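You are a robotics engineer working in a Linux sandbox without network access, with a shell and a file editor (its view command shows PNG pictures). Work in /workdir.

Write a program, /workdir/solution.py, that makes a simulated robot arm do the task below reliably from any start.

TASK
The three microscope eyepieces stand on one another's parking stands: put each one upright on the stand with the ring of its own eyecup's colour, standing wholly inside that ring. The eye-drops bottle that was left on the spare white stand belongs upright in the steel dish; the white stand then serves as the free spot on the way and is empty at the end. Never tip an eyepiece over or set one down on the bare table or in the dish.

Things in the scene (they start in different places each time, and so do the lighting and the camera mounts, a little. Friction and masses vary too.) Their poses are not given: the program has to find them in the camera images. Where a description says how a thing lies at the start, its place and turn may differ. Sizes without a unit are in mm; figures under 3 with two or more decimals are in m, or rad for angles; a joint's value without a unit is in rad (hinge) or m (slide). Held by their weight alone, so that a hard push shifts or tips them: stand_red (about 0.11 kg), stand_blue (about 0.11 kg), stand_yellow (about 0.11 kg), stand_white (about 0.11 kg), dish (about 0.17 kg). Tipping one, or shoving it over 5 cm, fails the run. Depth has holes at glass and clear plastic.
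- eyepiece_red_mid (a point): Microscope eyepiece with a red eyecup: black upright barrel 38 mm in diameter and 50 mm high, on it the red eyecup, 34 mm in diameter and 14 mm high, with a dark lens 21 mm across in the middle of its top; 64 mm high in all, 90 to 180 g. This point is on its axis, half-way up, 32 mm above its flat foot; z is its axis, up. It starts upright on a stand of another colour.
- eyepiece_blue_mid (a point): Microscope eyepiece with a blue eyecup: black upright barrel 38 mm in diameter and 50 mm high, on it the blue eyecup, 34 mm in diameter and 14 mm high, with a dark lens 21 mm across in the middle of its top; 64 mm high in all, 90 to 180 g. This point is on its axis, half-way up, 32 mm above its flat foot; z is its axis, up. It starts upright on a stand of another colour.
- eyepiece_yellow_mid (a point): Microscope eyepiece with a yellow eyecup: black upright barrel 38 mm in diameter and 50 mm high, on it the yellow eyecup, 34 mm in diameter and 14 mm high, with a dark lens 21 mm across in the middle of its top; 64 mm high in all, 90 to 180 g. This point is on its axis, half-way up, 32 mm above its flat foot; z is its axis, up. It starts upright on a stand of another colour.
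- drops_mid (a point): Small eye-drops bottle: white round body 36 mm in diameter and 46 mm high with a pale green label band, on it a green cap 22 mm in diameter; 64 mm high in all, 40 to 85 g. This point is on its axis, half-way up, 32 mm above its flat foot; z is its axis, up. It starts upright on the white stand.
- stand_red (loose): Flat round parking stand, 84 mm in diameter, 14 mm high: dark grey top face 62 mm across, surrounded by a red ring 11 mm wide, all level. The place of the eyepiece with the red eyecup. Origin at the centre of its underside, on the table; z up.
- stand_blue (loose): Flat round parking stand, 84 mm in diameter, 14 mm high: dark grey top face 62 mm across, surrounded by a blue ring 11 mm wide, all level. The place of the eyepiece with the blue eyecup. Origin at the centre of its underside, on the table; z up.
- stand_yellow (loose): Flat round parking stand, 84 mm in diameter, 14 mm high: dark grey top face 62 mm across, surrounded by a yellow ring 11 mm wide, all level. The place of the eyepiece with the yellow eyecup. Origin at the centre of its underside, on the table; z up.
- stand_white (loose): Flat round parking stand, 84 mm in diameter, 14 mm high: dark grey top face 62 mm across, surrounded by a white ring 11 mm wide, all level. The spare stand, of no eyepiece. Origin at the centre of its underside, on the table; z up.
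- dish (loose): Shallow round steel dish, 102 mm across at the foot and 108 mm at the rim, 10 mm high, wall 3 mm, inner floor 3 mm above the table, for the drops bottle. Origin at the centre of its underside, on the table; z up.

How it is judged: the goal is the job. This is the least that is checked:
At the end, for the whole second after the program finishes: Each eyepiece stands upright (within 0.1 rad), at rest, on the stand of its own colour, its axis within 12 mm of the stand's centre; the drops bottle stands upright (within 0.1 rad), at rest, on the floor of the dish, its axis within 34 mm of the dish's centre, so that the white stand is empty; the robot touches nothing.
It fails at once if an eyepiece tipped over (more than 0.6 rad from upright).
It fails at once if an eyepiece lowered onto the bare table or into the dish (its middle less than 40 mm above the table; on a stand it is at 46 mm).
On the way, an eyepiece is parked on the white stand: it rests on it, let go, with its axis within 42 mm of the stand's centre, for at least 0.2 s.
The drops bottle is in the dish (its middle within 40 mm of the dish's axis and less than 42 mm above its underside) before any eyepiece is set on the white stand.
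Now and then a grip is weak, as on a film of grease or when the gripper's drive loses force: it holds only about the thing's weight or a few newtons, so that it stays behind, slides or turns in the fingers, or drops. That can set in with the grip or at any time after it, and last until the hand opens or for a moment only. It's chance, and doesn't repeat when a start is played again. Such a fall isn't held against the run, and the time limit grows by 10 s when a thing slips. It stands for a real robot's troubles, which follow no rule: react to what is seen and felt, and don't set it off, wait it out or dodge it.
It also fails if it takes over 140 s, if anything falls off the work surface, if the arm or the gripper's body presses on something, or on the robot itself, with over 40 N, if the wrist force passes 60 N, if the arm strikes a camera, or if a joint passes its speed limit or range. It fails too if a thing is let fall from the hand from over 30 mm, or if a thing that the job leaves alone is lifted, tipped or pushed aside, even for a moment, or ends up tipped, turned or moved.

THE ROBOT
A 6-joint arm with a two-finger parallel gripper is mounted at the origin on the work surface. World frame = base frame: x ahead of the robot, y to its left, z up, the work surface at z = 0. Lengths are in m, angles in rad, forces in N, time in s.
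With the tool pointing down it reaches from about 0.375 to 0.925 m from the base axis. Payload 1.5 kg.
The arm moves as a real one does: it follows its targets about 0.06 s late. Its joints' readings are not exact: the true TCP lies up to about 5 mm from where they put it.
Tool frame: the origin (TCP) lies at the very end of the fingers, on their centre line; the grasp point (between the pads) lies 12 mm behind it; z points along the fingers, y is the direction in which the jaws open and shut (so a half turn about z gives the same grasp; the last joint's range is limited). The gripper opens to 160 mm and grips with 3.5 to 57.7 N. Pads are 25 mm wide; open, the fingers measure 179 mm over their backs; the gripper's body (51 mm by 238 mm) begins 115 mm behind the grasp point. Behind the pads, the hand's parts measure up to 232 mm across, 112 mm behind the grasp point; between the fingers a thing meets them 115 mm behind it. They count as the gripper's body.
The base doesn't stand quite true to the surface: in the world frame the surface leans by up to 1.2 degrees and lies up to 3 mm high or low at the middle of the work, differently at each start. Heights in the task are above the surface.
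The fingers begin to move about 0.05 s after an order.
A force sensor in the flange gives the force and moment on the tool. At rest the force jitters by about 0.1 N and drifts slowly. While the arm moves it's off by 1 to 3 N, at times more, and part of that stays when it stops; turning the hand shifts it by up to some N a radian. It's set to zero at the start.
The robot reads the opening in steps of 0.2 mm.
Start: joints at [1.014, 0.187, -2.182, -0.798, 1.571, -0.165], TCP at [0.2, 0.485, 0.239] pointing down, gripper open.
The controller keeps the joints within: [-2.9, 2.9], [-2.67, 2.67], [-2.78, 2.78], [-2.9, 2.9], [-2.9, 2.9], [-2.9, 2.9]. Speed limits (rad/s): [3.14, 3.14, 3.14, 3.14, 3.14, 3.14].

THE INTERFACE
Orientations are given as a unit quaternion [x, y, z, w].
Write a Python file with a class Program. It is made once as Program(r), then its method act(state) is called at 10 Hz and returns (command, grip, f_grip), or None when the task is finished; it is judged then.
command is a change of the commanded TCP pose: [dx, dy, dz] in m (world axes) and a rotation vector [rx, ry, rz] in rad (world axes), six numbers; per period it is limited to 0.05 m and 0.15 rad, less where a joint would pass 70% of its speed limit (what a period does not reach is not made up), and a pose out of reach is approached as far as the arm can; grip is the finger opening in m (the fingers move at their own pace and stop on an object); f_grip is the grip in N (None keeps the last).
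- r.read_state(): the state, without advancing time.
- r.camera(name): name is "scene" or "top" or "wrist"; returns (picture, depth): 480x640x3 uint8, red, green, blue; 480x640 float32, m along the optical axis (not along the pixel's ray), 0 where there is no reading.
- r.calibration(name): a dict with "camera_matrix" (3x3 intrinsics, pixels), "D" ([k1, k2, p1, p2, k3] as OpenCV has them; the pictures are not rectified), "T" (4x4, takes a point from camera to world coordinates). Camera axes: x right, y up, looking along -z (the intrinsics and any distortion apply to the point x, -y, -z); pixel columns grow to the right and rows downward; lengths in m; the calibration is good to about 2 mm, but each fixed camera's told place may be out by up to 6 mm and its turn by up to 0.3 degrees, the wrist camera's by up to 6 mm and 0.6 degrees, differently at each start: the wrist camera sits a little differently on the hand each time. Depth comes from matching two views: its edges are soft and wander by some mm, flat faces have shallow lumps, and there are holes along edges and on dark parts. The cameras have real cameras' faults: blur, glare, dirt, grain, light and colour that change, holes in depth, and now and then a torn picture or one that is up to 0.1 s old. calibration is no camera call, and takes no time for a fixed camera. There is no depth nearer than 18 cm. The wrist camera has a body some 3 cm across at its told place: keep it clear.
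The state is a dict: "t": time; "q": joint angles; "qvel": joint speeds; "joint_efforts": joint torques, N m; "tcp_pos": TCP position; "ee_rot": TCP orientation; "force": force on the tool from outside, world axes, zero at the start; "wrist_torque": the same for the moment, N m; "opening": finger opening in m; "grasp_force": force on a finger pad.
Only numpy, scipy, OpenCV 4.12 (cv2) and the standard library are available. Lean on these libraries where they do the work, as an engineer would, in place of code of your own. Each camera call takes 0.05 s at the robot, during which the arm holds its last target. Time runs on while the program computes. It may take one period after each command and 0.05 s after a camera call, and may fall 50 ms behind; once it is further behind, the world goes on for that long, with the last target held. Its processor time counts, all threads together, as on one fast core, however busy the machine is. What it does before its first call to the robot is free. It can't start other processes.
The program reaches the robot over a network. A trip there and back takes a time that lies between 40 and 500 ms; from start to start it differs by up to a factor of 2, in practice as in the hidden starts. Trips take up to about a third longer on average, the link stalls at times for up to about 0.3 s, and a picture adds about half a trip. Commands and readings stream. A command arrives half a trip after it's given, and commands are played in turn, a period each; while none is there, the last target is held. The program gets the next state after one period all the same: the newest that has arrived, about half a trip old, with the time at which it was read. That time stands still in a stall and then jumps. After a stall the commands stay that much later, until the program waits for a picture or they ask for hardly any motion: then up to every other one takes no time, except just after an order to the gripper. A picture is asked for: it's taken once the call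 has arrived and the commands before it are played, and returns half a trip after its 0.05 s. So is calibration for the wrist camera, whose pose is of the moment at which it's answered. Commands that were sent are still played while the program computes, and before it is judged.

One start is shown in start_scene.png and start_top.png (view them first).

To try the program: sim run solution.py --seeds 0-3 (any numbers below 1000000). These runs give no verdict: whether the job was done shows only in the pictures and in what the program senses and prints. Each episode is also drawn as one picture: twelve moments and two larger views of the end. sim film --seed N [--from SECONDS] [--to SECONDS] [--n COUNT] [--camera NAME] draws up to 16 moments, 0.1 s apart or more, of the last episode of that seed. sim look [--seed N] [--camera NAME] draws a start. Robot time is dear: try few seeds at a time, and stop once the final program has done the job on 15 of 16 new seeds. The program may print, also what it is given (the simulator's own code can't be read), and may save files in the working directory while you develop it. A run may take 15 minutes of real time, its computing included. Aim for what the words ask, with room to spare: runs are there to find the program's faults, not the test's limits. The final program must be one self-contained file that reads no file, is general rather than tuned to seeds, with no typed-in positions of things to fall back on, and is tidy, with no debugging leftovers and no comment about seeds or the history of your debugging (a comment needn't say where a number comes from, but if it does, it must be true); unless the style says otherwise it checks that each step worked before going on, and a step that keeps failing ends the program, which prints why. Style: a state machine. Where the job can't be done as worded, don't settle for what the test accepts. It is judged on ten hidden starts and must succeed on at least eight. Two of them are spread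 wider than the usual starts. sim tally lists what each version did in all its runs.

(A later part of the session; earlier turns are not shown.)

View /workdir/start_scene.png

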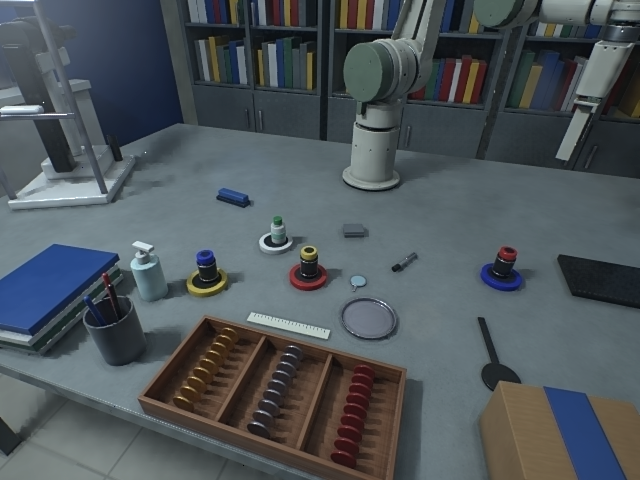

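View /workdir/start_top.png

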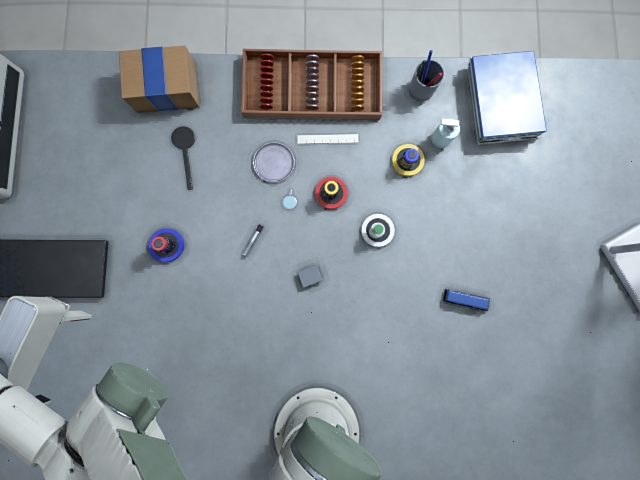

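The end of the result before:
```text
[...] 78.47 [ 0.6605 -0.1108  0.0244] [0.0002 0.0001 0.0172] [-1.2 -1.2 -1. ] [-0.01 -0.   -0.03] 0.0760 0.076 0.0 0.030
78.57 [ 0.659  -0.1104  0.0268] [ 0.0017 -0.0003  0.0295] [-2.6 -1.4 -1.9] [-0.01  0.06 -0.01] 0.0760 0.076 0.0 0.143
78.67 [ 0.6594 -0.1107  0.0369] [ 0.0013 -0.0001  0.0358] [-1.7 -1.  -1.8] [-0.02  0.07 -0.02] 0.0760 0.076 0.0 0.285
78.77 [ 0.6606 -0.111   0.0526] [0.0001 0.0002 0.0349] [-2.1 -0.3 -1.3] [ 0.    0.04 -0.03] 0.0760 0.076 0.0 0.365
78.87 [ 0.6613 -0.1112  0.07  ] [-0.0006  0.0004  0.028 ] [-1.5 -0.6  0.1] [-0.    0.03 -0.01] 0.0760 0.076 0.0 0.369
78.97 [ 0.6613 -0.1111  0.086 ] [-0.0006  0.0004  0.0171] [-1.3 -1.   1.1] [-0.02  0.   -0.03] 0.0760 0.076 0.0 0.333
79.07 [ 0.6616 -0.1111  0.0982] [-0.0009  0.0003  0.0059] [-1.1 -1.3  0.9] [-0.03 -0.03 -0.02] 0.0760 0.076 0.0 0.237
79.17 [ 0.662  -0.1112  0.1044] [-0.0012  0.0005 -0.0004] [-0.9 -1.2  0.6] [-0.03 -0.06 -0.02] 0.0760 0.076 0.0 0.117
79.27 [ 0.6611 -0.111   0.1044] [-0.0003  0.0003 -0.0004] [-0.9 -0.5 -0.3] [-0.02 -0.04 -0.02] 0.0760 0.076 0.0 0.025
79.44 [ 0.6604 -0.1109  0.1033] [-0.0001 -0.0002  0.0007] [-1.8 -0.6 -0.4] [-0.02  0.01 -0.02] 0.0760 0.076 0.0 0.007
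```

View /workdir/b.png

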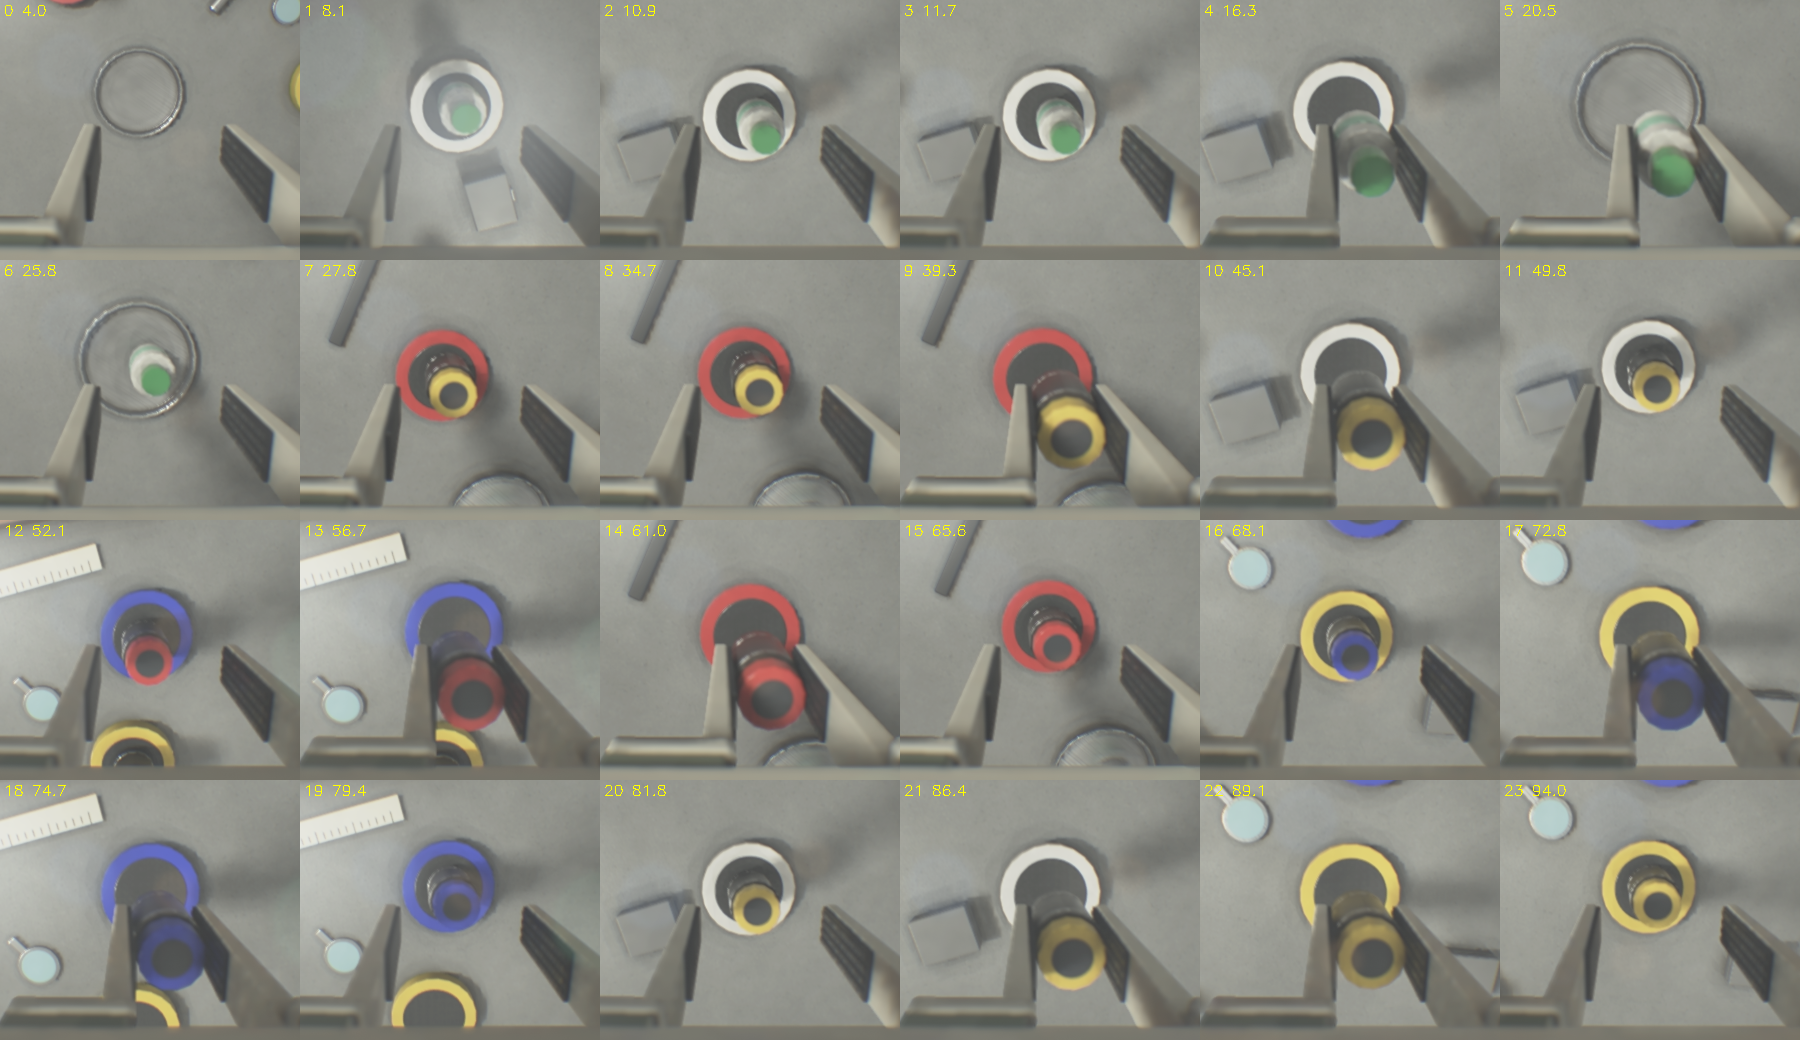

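```bash
cd /workdir; cat > t3.py <<'E'
import pickle,glob,time
from src import *
np.set_printoptions(precision=1,suppress=True,linewidth=160)
for f in sorted(glob.glob('data/r*')):
    shots,log=pickle.load(open(f,'rb'))
    s=shots[6];v=View(*s[:4]);d=v.dish_votes()*near(s[4]['tcp_pos'],.04);xy=MAP_XY[np.unravel_index(d.argmax(),d.shape)]
    r=np.linalg.norm(v.xy-xy,axis=-1)
    print(np.array([1000*np.median(v.h[v.valid&(abs(r-k/1000)<.001)]) for k in range(30,70,2)]))
# kinematics
Q=np.array([l[0]['q'] for l in log]);P=np.array([l[0]['tcp_pos'] for l in log]);Rm=Rotation.from_quat([l[0]['ee_rot'] for l in log])
np.set_printoptions(precision=4)
for i in range(0,len(Q),60): print(Q[i],P[i],np.hypot(*P[i,:2]),Rm[i].as_euler('xyz'))
E
python3 t3.py
```

```text
[196.9   3.4   2.8   2.9   2.9   3.    3.3   3.6   3.5   3.4   3.2   2.7   2.3   1.9   1.    0.5   0.1  -0.   -0.1  -0.2]
[  3.  212.1   3.5   3.1   3.1   3.3   3.6   4.    5.1   4.    3.6   3.3   3.3   2.4   0.9   0.4   0.1   0.   -0.1  -0.1]
[ 1.0138  0.1925 -2.1894 -0.7919  1.5708 -0.1652] [0.1971 0.4799 0.2311] 0.5188070426174742 [-3.1384  0.0189  1.179 ]
[-0.7255  0.5384 -2.3509 -1.3185  1.5709  1.4021] [ 0.4354 -0.2707  0.102 ] 0.5127438391879346 [ 3.1416  0.0001 -2.1275]
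[-0.7427  0.7946 -2.3738 -1.5982  1.5707 -0.1857] [ 0.425  -0.273   0.0252] 0.5051362570828533 [ 3.1414 -0.0005 -0.557 ]
[ 0.092   0.7687 -2.4653 -1.6577  1.5705 -0.1825] [0.4565 0.1287 0.033 ] 0.47433183114169886 [-3.1409  0.0055  0.2745]
[ 0.2842  0.6776 -1.963  -1.0712  1.5706 -0.1333] [0.5814 0.2597 0.0994] 0.6367433929498558 [ 3.1413 -0.0014  0.4175]
[ 0.2825  0.6749 -1.9645 -1.0673  1.5707 -0.1398] [0.5806 0.2583 0.0997] 0.6354702785554968 [-3.1416  0.0013  0.4222]
[-0.0359  0.6012 -2.2978 -1.3307  1.5707 -0.1152] [0.528  0.0674 0.0875] 0.5322440408711564 [ 3.1412 -0.0025  0.0792]
[-0.7303  0.8011 -2.3693 -1.5983  1.5702 -0.171 ] [ 0.4288 -0.2683  0.0229] 0.505846638212255 [ 3.1412  0.0014 -0.5593]
[-0.2908  0.8751 -1.8518 -1.1568  1.5707 -0.1214] [ 0.6608 -0.1077  0.0284] 0.6695630297427563 [ 3.1414 -0.0007 -0.1694]
[ 0.2893  0.7785 -1.9844 -1.1894  1.5706 -0.137 ] [0.5739 0.2608 0.0529] 0.6303686213006211 [-3.1414  0.0027  0.4263]
[-0.3082  0.5916 -2.2613 -1.2814  1.5707 -0.1581] [ 0.5368 -0.0803  0.0931] 0.5427416416244295 [-3.1415  0.0007 -0.1501]
[-0.2954  0.8623 -1.8519 -1.1379  1.5705 -0.1288] [ 0.659  -0.1104  0.0329] 0.6682211671288243 [-3.1411  0.0055 -0.1666]
[-0.7303  0.6228 -2.3754 -1.4289  1.5708 -0.1714] [ 0.43   -0.2692  0.0757] 0.5072898341595988 [ 3.1413 -0.0015 -0.5589]
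[-0.3073  0.6192 -2.2715 -1.3206  1.5706 -0.16  ] [ 0.5347 -0.0792  0.0835] 0.5405195630113655 [ 3.1413 -0.0006 -0.1473]
```

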